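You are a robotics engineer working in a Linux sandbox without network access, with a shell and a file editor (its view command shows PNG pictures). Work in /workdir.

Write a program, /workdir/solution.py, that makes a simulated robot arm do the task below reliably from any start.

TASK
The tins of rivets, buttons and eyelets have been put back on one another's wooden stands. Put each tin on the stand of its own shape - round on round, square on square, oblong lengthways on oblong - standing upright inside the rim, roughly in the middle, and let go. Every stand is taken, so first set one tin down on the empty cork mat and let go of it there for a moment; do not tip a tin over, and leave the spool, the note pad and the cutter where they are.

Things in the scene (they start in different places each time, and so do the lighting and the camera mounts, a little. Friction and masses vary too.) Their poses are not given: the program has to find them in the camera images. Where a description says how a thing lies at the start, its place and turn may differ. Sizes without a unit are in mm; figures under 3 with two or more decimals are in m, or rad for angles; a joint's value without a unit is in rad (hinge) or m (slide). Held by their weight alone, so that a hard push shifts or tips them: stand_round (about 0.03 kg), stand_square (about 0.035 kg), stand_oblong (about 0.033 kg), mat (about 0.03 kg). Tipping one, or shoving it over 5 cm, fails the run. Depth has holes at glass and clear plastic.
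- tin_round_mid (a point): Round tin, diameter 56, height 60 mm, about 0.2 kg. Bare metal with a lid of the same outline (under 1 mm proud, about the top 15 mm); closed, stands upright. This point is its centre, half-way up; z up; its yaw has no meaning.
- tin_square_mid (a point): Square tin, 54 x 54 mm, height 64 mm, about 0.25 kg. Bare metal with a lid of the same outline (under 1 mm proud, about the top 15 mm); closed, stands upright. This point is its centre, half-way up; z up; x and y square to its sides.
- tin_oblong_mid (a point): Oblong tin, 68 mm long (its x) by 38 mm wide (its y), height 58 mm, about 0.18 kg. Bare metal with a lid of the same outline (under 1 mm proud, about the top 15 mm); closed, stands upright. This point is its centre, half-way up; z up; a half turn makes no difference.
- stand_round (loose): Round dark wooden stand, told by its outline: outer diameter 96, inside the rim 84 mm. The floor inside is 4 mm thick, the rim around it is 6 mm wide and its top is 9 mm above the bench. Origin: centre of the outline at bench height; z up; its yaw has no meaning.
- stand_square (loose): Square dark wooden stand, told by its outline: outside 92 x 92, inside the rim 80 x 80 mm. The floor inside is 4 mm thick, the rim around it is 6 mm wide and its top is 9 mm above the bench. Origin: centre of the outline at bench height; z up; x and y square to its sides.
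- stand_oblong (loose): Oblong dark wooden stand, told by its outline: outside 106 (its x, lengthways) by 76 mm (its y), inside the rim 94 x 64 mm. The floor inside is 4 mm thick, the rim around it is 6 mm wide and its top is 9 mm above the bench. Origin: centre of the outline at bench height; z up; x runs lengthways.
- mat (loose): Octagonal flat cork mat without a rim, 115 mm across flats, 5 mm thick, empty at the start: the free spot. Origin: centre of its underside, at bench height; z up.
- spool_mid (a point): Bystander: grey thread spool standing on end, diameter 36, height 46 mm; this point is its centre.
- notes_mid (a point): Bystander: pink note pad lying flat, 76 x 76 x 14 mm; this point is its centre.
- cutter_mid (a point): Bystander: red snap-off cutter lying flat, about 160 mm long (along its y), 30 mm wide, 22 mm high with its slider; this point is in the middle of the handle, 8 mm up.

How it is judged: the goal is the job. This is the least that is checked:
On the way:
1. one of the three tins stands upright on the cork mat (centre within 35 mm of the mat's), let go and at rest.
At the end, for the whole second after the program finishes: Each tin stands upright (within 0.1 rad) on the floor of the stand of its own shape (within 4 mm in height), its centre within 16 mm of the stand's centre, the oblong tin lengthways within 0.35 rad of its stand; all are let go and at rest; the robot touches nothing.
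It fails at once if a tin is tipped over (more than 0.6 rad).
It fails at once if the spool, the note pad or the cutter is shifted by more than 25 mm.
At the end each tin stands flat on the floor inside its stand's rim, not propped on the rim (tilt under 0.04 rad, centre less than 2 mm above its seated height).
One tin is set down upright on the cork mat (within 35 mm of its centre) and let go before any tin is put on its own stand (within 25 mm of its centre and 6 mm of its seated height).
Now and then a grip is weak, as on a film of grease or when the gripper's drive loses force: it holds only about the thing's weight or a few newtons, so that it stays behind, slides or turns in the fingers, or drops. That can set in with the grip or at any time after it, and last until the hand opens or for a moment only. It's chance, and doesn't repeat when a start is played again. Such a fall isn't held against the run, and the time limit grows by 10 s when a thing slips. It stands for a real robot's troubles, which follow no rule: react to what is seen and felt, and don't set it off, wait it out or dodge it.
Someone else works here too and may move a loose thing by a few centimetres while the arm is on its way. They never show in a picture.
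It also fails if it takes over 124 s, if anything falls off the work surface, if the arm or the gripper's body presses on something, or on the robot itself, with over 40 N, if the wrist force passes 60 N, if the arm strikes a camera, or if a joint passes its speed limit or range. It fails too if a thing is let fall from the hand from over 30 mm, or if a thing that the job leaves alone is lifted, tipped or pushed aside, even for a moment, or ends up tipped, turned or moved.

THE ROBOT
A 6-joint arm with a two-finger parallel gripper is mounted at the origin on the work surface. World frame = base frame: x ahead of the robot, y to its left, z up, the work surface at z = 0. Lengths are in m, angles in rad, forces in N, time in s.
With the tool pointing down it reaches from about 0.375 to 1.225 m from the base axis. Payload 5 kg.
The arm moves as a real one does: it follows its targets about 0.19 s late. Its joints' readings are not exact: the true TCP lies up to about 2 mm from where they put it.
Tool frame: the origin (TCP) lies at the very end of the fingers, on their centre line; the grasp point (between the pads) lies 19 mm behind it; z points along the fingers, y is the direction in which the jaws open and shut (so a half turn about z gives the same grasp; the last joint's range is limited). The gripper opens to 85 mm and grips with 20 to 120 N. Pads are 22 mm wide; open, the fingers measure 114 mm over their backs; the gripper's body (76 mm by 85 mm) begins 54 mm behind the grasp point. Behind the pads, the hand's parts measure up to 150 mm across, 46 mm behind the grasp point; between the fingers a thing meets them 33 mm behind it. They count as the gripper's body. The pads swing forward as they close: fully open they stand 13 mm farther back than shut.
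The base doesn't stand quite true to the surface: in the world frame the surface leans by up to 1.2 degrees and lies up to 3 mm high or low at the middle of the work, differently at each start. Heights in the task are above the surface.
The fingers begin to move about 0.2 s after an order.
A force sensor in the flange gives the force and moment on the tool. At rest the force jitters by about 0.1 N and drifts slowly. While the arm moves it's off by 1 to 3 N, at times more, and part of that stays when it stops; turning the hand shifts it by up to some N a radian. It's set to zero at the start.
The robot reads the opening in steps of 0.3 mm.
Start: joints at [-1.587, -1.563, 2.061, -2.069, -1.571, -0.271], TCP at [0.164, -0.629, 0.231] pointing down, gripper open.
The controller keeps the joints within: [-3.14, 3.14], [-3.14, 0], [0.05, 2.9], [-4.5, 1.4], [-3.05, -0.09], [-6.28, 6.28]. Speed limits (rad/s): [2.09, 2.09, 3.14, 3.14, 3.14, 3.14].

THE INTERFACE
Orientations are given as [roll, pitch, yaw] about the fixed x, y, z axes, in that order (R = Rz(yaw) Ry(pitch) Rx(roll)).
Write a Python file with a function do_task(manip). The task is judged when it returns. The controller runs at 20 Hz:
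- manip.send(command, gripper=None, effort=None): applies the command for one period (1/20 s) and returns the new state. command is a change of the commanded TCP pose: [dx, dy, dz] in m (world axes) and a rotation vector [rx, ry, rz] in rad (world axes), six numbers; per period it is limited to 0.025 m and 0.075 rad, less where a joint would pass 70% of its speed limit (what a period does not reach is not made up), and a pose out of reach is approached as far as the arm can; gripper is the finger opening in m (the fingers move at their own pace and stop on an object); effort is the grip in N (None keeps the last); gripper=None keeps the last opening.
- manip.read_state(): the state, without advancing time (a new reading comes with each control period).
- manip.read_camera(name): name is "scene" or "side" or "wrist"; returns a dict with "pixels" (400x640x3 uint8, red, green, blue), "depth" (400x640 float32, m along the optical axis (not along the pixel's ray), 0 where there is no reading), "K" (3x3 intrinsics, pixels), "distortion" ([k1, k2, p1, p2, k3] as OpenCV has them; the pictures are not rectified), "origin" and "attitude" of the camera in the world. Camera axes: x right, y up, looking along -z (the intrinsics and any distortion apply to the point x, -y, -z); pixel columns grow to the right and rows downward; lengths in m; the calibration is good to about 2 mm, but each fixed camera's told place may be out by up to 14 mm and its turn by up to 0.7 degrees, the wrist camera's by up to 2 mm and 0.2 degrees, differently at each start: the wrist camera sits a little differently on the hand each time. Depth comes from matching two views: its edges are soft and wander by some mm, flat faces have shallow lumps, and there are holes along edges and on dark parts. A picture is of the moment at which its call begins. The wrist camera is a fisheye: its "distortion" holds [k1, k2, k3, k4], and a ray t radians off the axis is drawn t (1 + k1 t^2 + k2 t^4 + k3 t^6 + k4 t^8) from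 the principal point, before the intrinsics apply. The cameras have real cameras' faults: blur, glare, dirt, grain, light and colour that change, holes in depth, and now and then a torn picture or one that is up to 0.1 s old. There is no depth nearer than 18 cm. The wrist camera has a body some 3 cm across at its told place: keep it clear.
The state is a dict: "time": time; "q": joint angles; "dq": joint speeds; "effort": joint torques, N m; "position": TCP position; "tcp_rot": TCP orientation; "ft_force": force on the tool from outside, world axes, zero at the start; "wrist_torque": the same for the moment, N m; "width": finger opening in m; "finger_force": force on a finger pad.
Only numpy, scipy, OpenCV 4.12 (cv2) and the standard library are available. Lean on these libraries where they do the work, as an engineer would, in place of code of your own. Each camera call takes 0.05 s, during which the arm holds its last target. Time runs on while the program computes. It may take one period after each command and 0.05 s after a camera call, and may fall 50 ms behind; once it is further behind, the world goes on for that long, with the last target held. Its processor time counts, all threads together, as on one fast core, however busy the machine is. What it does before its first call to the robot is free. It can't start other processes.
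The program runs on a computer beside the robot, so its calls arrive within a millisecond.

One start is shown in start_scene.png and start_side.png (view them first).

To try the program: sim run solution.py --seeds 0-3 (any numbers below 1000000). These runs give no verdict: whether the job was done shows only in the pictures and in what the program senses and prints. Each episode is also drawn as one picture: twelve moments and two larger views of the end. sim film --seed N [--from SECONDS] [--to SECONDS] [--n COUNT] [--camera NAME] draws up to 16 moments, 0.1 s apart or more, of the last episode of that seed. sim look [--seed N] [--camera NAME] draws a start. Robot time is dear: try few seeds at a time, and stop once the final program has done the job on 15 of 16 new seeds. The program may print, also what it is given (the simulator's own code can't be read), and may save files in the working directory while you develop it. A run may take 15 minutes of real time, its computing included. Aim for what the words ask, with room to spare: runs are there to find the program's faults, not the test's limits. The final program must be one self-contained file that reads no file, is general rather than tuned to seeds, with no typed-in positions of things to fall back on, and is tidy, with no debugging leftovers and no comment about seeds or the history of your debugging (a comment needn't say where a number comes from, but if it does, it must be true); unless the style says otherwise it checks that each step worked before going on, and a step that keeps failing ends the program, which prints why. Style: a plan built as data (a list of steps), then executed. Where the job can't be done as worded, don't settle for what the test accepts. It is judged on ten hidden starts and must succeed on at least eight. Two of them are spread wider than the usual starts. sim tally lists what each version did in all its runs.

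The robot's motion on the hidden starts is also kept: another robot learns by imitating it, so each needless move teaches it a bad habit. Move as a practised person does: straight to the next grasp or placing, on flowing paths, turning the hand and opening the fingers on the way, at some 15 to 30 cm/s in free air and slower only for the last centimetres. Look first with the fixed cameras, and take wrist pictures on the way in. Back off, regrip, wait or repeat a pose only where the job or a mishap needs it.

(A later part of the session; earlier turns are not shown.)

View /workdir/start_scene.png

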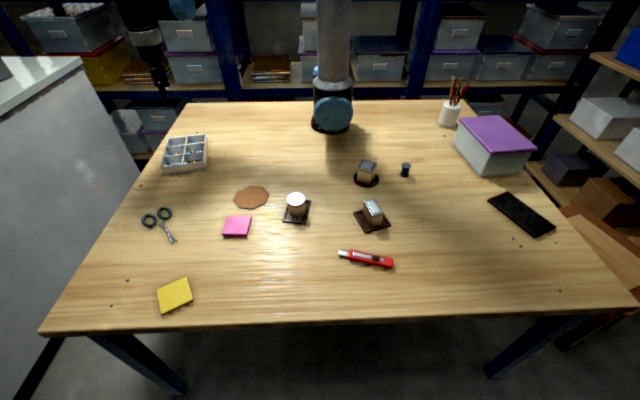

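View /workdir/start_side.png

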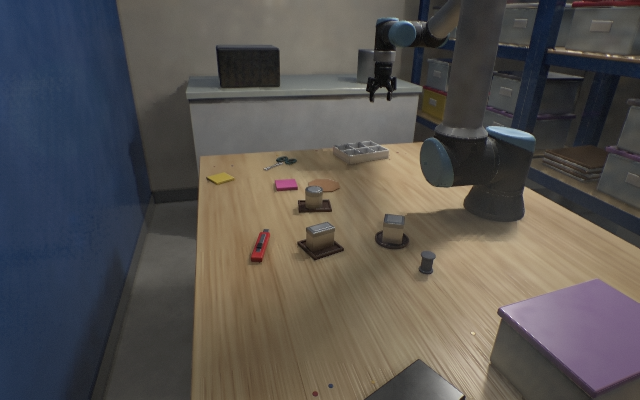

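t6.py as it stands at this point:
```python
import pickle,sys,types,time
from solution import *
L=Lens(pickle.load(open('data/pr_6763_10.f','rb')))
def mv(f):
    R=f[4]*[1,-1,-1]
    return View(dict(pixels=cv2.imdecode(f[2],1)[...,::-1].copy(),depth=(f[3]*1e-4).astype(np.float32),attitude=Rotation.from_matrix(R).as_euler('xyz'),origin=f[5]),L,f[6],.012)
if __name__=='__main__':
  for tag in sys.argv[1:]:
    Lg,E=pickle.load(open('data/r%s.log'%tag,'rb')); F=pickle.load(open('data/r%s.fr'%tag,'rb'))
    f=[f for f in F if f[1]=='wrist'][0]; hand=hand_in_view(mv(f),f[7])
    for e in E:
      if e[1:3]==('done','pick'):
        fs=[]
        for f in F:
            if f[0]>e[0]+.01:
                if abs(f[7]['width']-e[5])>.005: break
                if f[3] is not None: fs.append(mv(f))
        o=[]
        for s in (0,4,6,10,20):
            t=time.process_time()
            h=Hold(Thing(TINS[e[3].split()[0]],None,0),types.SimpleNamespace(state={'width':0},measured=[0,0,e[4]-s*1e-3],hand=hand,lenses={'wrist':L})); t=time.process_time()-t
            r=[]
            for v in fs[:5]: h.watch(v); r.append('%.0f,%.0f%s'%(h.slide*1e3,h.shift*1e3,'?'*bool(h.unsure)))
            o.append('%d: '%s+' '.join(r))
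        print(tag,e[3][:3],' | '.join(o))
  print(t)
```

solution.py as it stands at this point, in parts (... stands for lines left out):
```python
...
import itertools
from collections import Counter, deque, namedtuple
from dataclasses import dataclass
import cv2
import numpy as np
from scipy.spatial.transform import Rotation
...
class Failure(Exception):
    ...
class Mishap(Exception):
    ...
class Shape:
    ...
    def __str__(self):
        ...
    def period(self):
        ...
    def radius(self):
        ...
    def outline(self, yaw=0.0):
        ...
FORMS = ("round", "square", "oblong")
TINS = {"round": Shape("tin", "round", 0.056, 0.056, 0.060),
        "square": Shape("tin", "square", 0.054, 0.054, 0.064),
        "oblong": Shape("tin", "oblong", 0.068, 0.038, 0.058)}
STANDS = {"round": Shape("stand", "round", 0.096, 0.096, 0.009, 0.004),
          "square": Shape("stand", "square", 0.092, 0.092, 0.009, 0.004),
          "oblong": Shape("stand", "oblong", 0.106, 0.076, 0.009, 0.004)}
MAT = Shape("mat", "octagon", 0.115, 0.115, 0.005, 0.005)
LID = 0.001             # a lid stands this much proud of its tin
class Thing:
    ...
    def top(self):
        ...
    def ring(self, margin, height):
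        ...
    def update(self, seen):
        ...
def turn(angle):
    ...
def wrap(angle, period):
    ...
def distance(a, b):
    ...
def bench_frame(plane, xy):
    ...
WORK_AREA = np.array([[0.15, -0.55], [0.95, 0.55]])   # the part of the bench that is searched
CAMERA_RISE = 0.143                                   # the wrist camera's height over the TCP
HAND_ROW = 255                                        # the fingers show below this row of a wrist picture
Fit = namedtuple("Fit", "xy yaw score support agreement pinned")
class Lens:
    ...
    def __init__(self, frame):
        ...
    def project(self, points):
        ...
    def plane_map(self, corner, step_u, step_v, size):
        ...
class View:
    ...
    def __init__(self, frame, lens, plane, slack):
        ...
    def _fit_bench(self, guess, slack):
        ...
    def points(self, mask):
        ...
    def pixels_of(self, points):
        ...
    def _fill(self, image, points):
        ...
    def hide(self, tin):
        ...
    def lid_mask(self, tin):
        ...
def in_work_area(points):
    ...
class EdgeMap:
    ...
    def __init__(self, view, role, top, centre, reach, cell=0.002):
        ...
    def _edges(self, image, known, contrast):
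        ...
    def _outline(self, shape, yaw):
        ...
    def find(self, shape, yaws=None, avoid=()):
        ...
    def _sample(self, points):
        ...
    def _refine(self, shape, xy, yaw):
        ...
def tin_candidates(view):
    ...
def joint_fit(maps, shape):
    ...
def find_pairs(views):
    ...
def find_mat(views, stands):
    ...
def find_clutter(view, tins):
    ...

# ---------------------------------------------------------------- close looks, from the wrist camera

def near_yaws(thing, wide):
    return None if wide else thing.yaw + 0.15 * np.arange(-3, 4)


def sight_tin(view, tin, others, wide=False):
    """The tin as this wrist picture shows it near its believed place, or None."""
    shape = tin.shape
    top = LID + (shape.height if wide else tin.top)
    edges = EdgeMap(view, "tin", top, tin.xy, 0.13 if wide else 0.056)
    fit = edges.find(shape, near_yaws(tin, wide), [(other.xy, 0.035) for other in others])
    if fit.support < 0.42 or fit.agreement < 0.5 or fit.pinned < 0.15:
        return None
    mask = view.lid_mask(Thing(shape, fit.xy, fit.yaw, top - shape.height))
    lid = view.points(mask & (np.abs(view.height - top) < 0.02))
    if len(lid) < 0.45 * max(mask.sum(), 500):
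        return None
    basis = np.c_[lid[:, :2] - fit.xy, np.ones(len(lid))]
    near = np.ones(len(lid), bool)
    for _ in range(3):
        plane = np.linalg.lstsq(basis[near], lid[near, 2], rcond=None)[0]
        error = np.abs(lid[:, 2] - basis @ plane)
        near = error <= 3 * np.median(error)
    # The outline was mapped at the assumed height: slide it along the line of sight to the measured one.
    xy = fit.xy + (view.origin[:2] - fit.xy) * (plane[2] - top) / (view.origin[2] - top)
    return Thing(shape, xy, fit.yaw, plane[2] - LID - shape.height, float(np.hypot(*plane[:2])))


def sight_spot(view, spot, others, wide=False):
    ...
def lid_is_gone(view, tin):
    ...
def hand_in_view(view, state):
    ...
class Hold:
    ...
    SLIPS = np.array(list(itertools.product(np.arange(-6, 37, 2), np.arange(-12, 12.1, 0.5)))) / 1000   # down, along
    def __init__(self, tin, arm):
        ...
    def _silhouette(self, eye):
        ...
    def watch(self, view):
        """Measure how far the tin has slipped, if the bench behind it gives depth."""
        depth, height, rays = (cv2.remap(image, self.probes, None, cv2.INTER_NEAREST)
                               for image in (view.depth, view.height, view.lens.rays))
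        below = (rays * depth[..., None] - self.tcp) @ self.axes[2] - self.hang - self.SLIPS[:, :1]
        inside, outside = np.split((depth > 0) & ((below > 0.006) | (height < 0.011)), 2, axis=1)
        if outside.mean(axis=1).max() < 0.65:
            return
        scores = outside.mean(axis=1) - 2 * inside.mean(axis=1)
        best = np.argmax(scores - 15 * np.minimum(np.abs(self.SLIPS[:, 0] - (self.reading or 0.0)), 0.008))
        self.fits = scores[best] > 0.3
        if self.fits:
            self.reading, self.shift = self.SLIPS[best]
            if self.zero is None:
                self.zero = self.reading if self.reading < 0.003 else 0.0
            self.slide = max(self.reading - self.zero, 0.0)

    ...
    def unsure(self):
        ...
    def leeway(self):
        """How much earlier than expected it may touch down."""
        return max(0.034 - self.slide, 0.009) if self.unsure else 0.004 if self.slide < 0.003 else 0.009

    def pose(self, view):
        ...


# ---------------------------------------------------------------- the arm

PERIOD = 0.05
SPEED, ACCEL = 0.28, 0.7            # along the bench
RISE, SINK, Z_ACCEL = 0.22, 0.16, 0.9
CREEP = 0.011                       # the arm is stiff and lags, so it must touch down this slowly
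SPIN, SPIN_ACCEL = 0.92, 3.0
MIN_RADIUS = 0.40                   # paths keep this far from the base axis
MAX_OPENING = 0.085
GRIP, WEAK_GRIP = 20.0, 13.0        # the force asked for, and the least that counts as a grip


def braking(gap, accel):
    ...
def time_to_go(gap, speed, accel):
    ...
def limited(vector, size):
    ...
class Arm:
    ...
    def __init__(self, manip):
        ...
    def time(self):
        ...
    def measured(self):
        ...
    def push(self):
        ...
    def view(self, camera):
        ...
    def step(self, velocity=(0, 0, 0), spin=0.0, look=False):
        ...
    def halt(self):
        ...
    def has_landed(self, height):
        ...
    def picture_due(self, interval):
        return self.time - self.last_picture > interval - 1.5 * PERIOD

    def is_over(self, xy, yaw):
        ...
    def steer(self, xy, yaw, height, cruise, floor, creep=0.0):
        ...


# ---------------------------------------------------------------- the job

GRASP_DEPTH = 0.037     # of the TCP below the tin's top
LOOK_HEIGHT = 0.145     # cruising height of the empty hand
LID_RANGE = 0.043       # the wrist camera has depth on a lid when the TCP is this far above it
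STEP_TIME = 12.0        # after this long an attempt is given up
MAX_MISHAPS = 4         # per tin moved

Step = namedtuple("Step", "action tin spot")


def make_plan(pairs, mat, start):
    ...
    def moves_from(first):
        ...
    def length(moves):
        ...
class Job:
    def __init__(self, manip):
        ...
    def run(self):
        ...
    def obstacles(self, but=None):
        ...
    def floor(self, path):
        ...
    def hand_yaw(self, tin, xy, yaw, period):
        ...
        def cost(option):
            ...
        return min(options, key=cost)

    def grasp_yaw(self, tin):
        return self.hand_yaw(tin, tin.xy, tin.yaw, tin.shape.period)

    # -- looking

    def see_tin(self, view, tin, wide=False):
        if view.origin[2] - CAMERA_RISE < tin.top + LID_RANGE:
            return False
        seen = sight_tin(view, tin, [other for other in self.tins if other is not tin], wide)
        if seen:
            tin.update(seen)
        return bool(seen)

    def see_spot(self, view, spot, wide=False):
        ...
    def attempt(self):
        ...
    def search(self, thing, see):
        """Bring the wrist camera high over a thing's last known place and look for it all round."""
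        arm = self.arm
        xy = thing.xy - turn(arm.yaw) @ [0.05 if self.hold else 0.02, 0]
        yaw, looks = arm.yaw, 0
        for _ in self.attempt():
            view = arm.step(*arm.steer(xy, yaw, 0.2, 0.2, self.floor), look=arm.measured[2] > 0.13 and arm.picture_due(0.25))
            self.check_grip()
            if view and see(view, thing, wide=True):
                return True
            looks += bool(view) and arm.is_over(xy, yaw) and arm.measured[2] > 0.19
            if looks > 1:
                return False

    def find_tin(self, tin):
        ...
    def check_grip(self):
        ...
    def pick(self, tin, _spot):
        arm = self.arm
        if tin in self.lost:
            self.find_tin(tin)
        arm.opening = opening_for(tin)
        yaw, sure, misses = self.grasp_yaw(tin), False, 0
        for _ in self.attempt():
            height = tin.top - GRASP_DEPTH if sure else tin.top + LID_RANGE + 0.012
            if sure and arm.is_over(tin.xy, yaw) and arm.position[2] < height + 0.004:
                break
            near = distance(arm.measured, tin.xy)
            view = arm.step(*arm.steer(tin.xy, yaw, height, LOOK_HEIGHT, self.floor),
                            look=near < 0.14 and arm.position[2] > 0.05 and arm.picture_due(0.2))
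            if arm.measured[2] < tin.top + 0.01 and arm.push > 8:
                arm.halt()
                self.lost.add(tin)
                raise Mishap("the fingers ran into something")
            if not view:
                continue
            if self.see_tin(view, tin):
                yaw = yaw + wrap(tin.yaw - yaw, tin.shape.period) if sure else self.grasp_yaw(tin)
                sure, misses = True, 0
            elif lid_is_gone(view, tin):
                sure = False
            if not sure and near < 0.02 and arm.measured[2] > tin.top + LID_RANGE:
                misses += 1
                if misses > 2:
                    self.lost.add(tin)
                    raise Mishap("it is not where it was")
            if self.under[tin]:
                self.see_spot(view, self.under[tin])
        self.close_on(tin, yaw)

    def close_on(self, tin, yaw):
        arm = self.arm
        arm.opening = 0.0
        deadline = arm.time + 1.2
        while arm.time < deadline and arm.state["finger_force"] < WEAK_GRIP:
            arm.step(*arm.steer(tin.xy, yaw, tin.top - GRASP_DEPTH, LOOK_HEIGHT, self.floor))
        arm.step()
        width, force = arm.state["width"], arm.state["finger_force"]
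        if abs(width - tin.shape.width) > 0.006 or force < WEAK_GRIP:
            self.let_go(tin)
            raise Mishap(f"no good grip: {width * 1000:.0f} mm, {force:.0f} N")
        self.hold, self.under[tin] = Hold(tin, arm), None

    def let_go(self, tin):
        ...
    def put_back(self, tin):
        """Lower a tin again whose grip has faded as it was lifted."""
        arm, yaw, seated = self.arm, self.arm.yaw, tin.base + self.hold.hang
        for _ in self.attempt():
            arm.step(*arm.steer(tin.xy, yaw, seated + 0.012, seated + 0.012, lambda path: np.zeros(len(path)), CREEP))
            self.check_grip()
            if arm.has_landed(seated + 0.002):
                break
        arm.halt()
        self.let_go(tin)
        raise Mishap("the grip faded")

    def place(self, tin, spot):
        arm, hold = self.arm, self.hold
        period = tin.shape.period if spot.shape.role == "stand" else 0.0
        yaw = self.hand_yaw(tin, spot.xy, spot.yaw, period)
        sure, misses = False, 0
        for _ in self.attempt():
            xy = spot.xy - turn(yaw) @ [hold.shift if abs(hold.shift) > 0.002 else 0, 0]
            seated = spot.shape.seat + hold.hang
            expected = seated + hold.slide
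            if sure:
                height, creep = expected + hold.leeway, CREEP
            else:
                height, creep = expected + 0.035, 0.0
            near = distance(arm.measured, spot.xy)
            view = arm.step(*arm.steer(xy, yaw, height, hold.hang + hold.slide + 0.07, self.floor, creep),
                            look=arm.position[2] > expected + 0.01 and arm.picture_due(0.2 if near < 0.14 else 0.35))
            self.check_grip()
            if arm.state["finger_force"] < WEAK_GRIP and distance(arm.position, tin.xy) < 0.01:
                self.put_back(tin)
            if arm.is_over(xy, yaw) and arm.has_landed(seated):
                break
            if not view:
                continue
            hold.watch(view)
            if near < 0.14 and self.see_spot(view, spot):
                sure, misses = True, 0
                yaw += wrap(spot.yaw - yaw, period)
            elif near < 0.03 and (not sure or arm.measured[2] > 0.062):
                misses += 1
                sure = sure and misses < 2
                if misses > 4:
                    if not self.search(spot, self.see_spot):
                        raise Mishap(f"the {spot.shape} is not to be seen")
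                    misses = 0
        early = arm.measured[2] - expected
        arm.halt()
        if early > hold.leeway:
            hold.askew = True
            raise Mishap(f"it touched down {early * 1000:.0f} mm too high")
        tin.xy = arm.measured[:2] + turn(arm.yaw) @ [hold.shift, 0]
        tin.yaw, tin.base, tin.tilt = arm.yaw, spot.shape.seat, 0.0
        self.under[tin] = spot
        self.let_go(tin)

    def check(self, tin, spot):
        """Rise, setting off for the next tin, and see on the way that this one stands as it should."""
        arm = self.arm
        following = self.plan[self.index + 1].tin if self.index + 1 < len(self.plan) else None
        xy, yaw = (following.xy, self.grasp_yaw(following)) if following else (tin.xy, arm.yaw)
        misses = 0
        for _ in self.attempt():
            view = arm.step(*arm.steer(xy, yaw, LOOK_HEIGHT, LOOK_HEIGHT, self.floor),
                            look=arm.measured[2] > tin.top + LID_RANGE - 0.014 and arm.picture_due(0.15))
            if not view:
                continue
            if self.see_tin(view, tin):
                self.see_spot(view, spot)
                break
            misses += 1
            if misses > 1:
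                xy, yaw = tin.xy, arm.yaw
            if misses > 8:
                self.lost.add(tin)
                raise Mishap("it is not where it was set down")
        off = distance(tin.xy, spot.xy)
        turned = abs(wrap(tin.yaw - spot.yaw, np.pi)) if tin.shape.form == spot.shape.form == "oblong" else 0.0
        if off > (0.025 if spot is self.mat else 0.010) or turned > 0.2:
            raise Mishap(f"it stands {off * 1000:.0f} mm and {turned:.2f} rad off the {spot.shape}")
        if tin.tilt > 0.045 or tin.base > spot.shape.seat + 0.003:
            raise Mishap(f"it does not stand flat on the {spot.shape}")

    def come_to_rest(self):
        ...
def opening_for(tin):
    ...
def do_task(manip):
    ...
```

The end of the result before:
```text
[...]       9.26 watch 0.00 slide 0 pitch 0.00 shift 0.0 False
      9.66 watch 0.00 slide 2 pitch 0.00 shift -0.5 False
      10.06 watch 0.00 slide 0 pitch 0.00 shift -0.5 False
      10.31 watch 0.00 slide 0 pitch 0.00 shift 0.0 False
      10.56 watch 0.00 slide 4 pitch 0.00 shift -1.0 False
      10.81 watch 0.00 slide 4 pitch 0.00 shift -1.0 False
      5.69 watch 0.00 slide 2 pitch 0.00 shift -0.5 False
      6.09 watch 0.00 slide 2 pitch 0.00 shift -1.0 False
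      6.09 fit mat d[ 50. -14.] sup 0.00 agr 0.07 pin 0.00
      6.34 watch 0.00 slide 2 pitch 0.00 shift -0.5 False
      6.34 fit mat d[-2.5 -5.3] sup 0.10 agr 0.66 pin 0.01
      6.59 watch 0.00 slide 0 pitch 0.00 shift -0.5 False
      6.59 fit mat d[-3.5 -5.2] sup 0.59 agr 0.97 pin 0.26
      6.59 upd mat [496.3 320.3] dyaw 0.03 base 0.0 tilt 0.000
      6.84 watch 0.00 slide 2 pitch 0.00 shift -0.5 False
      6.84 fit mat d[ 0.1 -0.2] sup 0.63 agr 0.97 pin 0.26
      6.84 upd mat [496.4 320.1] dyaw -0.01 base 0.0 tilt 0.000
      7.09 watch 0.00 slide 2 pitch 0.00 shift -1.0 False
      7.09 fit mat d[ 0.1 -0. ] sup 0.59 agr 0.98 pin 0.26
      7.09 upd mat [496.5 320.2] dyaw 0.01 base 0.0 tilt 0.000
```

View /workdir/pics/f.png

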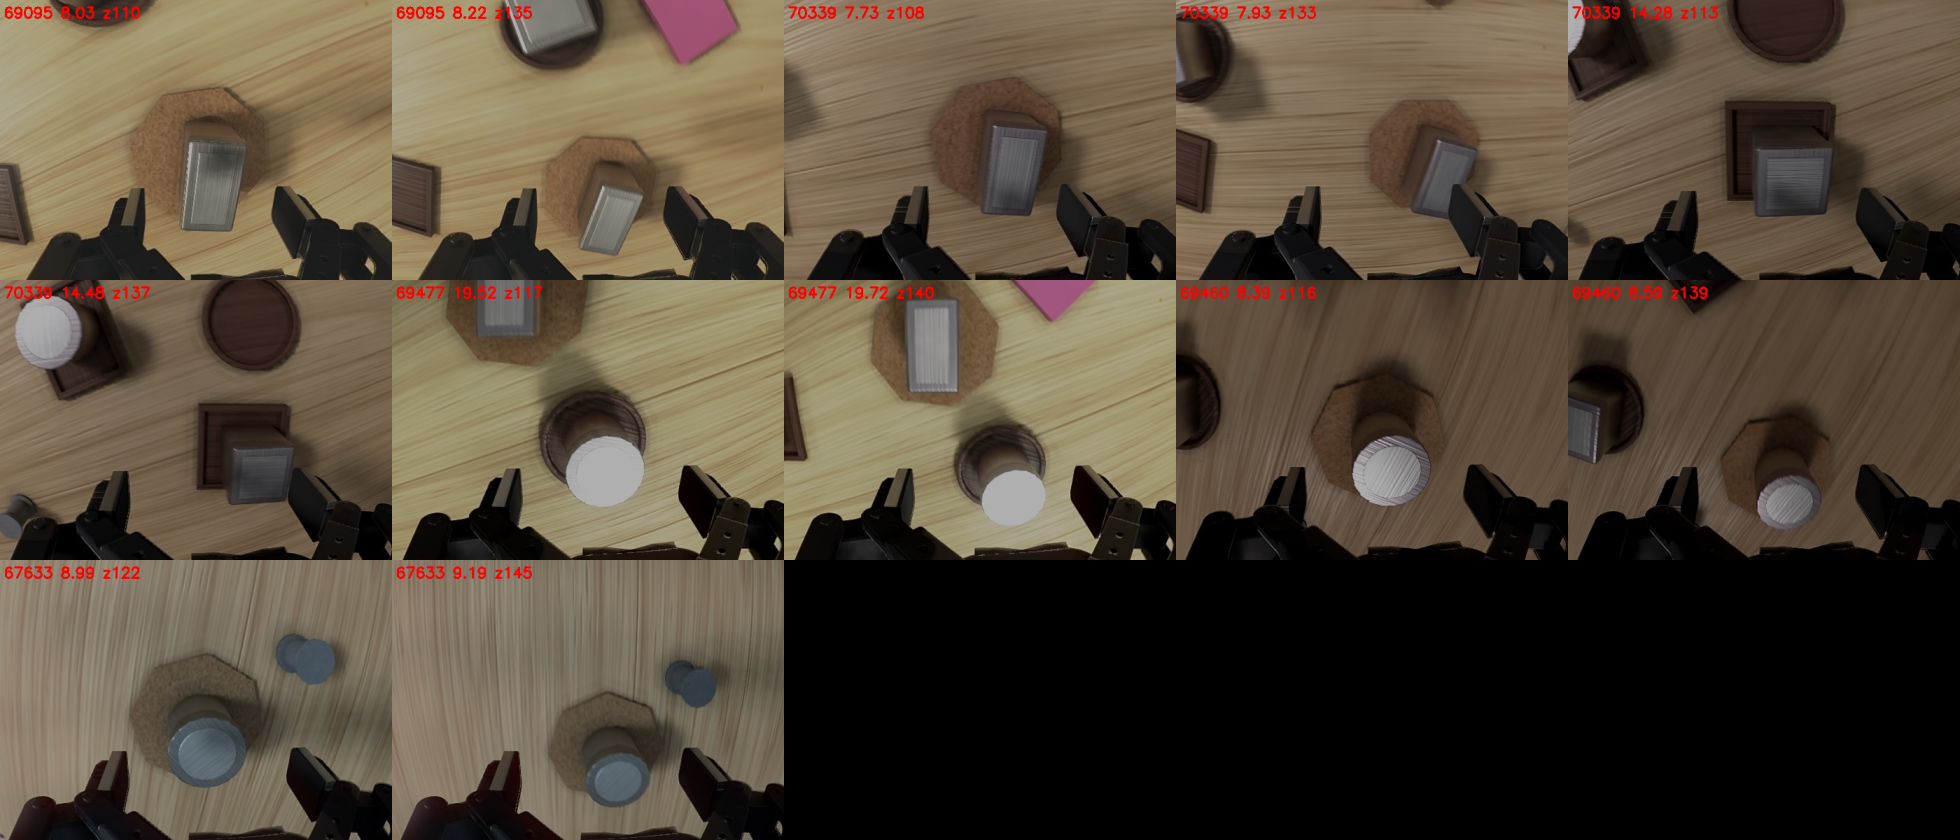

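```bash
cd /workdir; python3 - <<'E'
s=open('solution.py').read()
def rep(a,b,n=1):
    global s
    assert s.count(a)>=1,a
    s=s.replace(a,b)
rep('''def sight_tin(view, tin, others, wide=False):
    """The tin as this wrist picture shows it near its believed place, or None."""''','''def sight_tin(view, tin, others, wide=False, glimpse=False):
    """The tin as this wrist picture shows it near its believed place, or None.

    With glimpse, part of the lid is enough if it is just where it is believed to be.
    """''')
rep('''    if fit.support < 0.42 or fit.agreement < 0.5 or fit.pinned < 0.15:
        return None
''','''    share = 0.5 if glimpse and distance(fit.xy, tin.xy) < 0.005 else 1.0
    if fit.support < 0.42 * share or fit.agreement < 0.5 or fit.pinned < 0.15 * share ** 2:
        return None
''')
rep("len(lid) < 0.45 * max","len(lid) < 0.45 * share * max")
rep('''    def see_tin(self, view, tin, wide=False):
        if view.origin[2] - CAMERA_RISE < tin.top + LID_RANGE:
            return False
        seen = sight_tin(view, tin, [other for other in self.tins if other is not tin], wide)''','''    def see_tin(self, view, tin, wide=False, glimpse=False):
        if view.origin[2] - CAMERA_RISE < tin.top + LID_RANGE - 0.01 * glimpse:
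            return False
        seen = sight_tin(view, tin, [other for other in self.tins if other is not tin], wide, glimpse)''')
rep('''            view = arm.step(*arm.steer(xy, yaw, LOOK_HEIGHT, LOOK_HEIGHT, self.floor),
                            look=arm.measured[2] > tin.top + LID_RANGE - 0.014 and arm.picture_due(0.15))
            if not view:
                continue
            if self.see_tin(view, tin):''','''            view = arm.step(*arm.steer(xy, yaw, LOOK_HEIGHT, LOOK_HEIGHT, floor),
                            look=arm.measured[2] > tin.top + LID_RANGE - 0.014)
            if not view:
                continue
            if self.see_tin(view, tin, glimpse=True):''')
rep('''arm.yaw)
        misses = 0
        for''','''arm.yaw)
        misses = 0

        def floor(path):
            return np.maximum(self.floor(path), tin.top + 0.03)

        for''')
rep('''            if misses > 1:
                xy, yaw = tin.xy, arm.yaw
            if misses > 8:''','''            if misses > 2:
                xy, yaw = tin.xy, arm.yaw
            if misses > 20:''')
rep("if tin.tilt > 0.045 or tin.base > spot.shape.seat + 0.003:","if tin.tilt > 0.075 or tin.base > spot.shape.seat + (0.0015 if tin.tilt > 0.04 else 0.003):")
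rep("CREEP = 0.011 ","CREEP = 0.007 ")
rep("0.009) if self.unsure else 0.004 if self.slide < 0.003 else 0.009","0.008) if self.unsure else 0.002 if self.slide < 0.003 else 0.005")
rep("if early > hold.leeway:","if early > hold.leeway + 0.0015:")
rep("STEP_TIME = 12.0","STEP_TIME = 15.0")
rep('''        best = np.argmax(scores - 15 * np.minimum(np.abs(self.SLIPS[:, 0] - (self.reading or 0.0)), 0.008))
''','''        changes = np.abs(self.SLIPS - [self.reading or 0.0, self.shift])
        best = np.argmax(scores - np.minimum(changes, [0.006, 0.002]) @ [15, 80])    # on a near tie, the smaller slip
''')
rep('''        for _ in self.attempt():
            arm.step(*arm.steer(tin.xy, yaw, seated + 0.012, seated + 0.012, lambda path: np.zeros(len(path)), CREEP))
            self.check_grip()
            if arm.has_landed(seated + 0.002):
                break
''','''        arm.halt()
        for _ in self.attempt():
            weak = arm.state["finger_force"] < WEAK_GRIP     # then it slides back up as it lands, without a jolt
            height = seated + (0.002 if weak else 0.015)
            arm.step(*arm.steer(tin.xy, yaw, height, height, lambda path: np.zeros(len(path)), CREEP))
            self.check_grip()
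            if arm.has_landed(seated + 0.004):
                break
''')
rep('''        yaw, sure, misses = self.grasp_yaw(tin), False, 0
''','''        sure = arm.is_over(tin.xy, arm.yaw) and arm.position[2] < tin.top - 0.02     # the fingers are still round it
        yaw, misses = arm.yaw if sure else self.grasp_yaw(tin), 0
''')
rep('''            self.let_go(tin)
            raise Mishap(f"no good''','''            self.let_go(tin)
            if abs(width - tin.shape.width) > 0.006:
                self.lost.add(tin)
            raise Mishap(f"no good''')
rep("[0.05 if self.hold else 0.02, 0]","[0.05 if self.hold else 0.0, 0]")
rep("arm.picture_due(0.2 if near < 0.14 else 0.35))","arm.picture_due(0.2 if near < 0.14 else 0.4))")
rep("interval - 1.5 * PERIOD","interval - 2.5 * PERIOD")
rep("arm.position[2] > 0.05 and arm.picture_due(0.2)","arm.position[2] > 0.05 and arm.picture_due(0.25 if sure else 0.2)")
open('solution.py','w').write(s)
t=open('t6.py').read()
t=t.replace("for v in fs[:5]: h.watch(v);","for k,v in enumerate(fs[:5]):\n                if k==0 and s:\n                    g=Hold(h.tin,types.SimpleNamespace(state={'width':0},measured=[0,0,e[4]],hand=hand,lenses={'wrist':L})); g.watch(v); h.reading,h.zero,h.shift=g.reading,g.zero,g.shift\n                h.watch(v);").replace("'%.0f,%.0f%s'%(h.slide*1e3,h.shift*1e3,","'%.0f%s'%(h.slide*1e3,")
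open('t6.py','w').write(t)
E
OMP_NUM_THREADS=1 python3 t6.py 71470 69095 70339 69477 69460 69749 67633 66387 67254
```

```text
71470 obl 0: 0 0 0 | 4: 4 4 4 | 6: 6 6 6 | 10: 10 10 10 | 20: 20 20 20
71470 squ 0: 0 0 0 0 0 | 4: 2 2 2 2 2 | 6: 4 4 4 4 4 | 10: 10 10 10 10 10 | 20: 20 20 20 20 20
71470 rou 0: 0 0 0 0 | 4: 4 4 4 4 | 6: 6 6 6 6 | 10: 10 10 10 10 | 20: 20 20 20 20
71470 obl 0: 0 0 0 0 0 | 4: 4 4 4 4 4 | 6: 6 6 6 6 6 | 10: 10 10 10 10 10 | 20: 20 20 20 20 20
69095 obl 0: 0 0 0 | 4: 0 0 0 | 6: 0 0 0 | 10: 0 4 4 | 20: 0 16 16
69095 squ 0: 0 2 0 | 4: 4 6 2 | 6: 6 8 4 | 10: 10 12 8 | 20: 20 22 18
69095 rou 0: 0 0 0 0 | 4: 0 0 2 4 | 6: 0 0 2 4 | 10: 0 10 10 10 | 20: 0 20 20 20
69095 obl 0: 0 0 0 0 | 4: 0 0 0 0 | 6: 0 0 0 0 | 10: 0 6 6 6 | 20: 0 16 16 16
70339 obl 0: 0 0 0 | 4: 0 0 0 | 6: 0 0 0 | 10: 0 6 6 | 20: 0 16 16
70339 squ 0: 0 0 0 | 4: 2 2 2 | 6: 4 4 4 | 10: 8 8 8 | 20: 18 18 18
70339 rou 0: 0 0 0? | 4: 0 4 4? | 6: 0 6 6? | 10: 0 10 10? | 20: 0 20 20?
70339 obl 0: 0 0 0 0 | 4: 0 0 0 0 | 6: 0 0 0 0 | 10: 0 6 6 6 | 20: 0 16 16 16
69477 obl 0: 0 0 0 | 4: 0 0 0 | 6: 0 0 0 | 10: 0 6 6 | 20: 0 16 16
69477 squ 0: 0 0 0 | 4: 2 2 2 | 6: 4 4 4 | 10: 8 8 8 | 20: 18 18 18
69477 rou 0: 0 0 0 0 | 4: 0 0 0 0 | 6: 0 0 4 4 | 10: 0 8 8 8 | 20: 0 18 18 18
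69477 obl 0: 0 0 0 0 | 4: 0 0 0 4 | 6: 0 0 0 4 | 10: 0 10 10 10 | 20: 0 20 20 20
69460 rou 0: 0 0 0 0 | 4: 2 4 4 4 | 6: 4 6 6 6 | 10: 8 10 10 10 | 20: 18 20 20 20
69460 obl 0: 0 0 0 | 4: 4 4 4 | 6: 6 6 6 | 10: 10 10 10 | 20: 20 20 20
69460 squ 0: 0 0 | 4: 4 4 | 6: 6 6 | 10: 10 10 | 20: 20 20
69460 rou 0: 0 0 0 | 4: 0 4 4 | 6: 0 6 6 | 10: 0 10 10 | 20: 0 20 20
69749 obl 0: 0 0 0 | 4: 0 0 0 | 6: 0 0 2 | 10: 0 4 6 | 20: 0 16 16
69749 squ 0: 0 0 | 4: 2 4 | 6: 4 6 | 10: 10 10 | 20: 20 20
69749 rou 0:  | 4:  | 6:  | 10:  | 20: 
69749 rou 0: 0 0 | 4: 4 4 | 6: 6 6 | 10: 10 10 | 20: 20 20
69749 obl 0: 0 0 0 | 4: 4 4 4 | 6: 6 6 6 | 10: 10 10 10 | 20: 20 20 20
67633 rou 0: 0 0 0 0 0 | 4: 4 4 4 4 4 | 6: 6 6 6 6 6 | 10: 10 10 10 10 10 | 20: 20 20 20 20 20
67633 obl 0: 0 0 0 | 4: 0 0 0 | 6: 0 0 0 | 10: 0 6 6 | 20: 0 16 16
67633 squ 0: 0 0 0 | 4: 4 4 4 | 6: 6 6 6 | 10: 10 10 10 | 20: 20 20 20
67633 rou 0: 0 0 2 | 4: 0 4 6 | 6: 0 8 8 | 10: 0 12 12 | 20: 0 22 22
66387 obl 0: 0 0 0 | 4: 0 0 0 | 6: 0 0 0 | 10: 0 6 6 | 20: 0 16 16
66387 squ 0: 0 0 | 4: 4 4 | 6: 6 6 | 10: 10 10 | 20: 20 20
66387 rou 0: 0 0 | 4: 4 4 | 6: 6 6 | 10: 10 10 | 20: 20 20
66387 obl 0: 0 0 0 2 | 4: 4 4 4 6 | 6: 6 6 6 8 | 10: 10 10 10 12 | 20: 20 20 20 22
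67254 squ 0: 0 0 | 4: 4 4 | 6: 6 6 | 10: 10 10 | 20: 20 20
67254 rou 0: 0 0 0 0 | 4: 0 0 2 2 | 6: 0 0 2 2 | 10: 0 10 8 8 | 20: 0 20 18 18
67254 obl 0: 0 0 0 | 4: 0 4 4 | 6: 0 6 6 | 10: 0 10 10 | 20: 0 20 20
67254 squ 0: 0 0 0 | 4: 4 4 4 | 6: 6 6 6 | 10: 10 10 10 | 20: 20 20 20
0.010781515999999769
```

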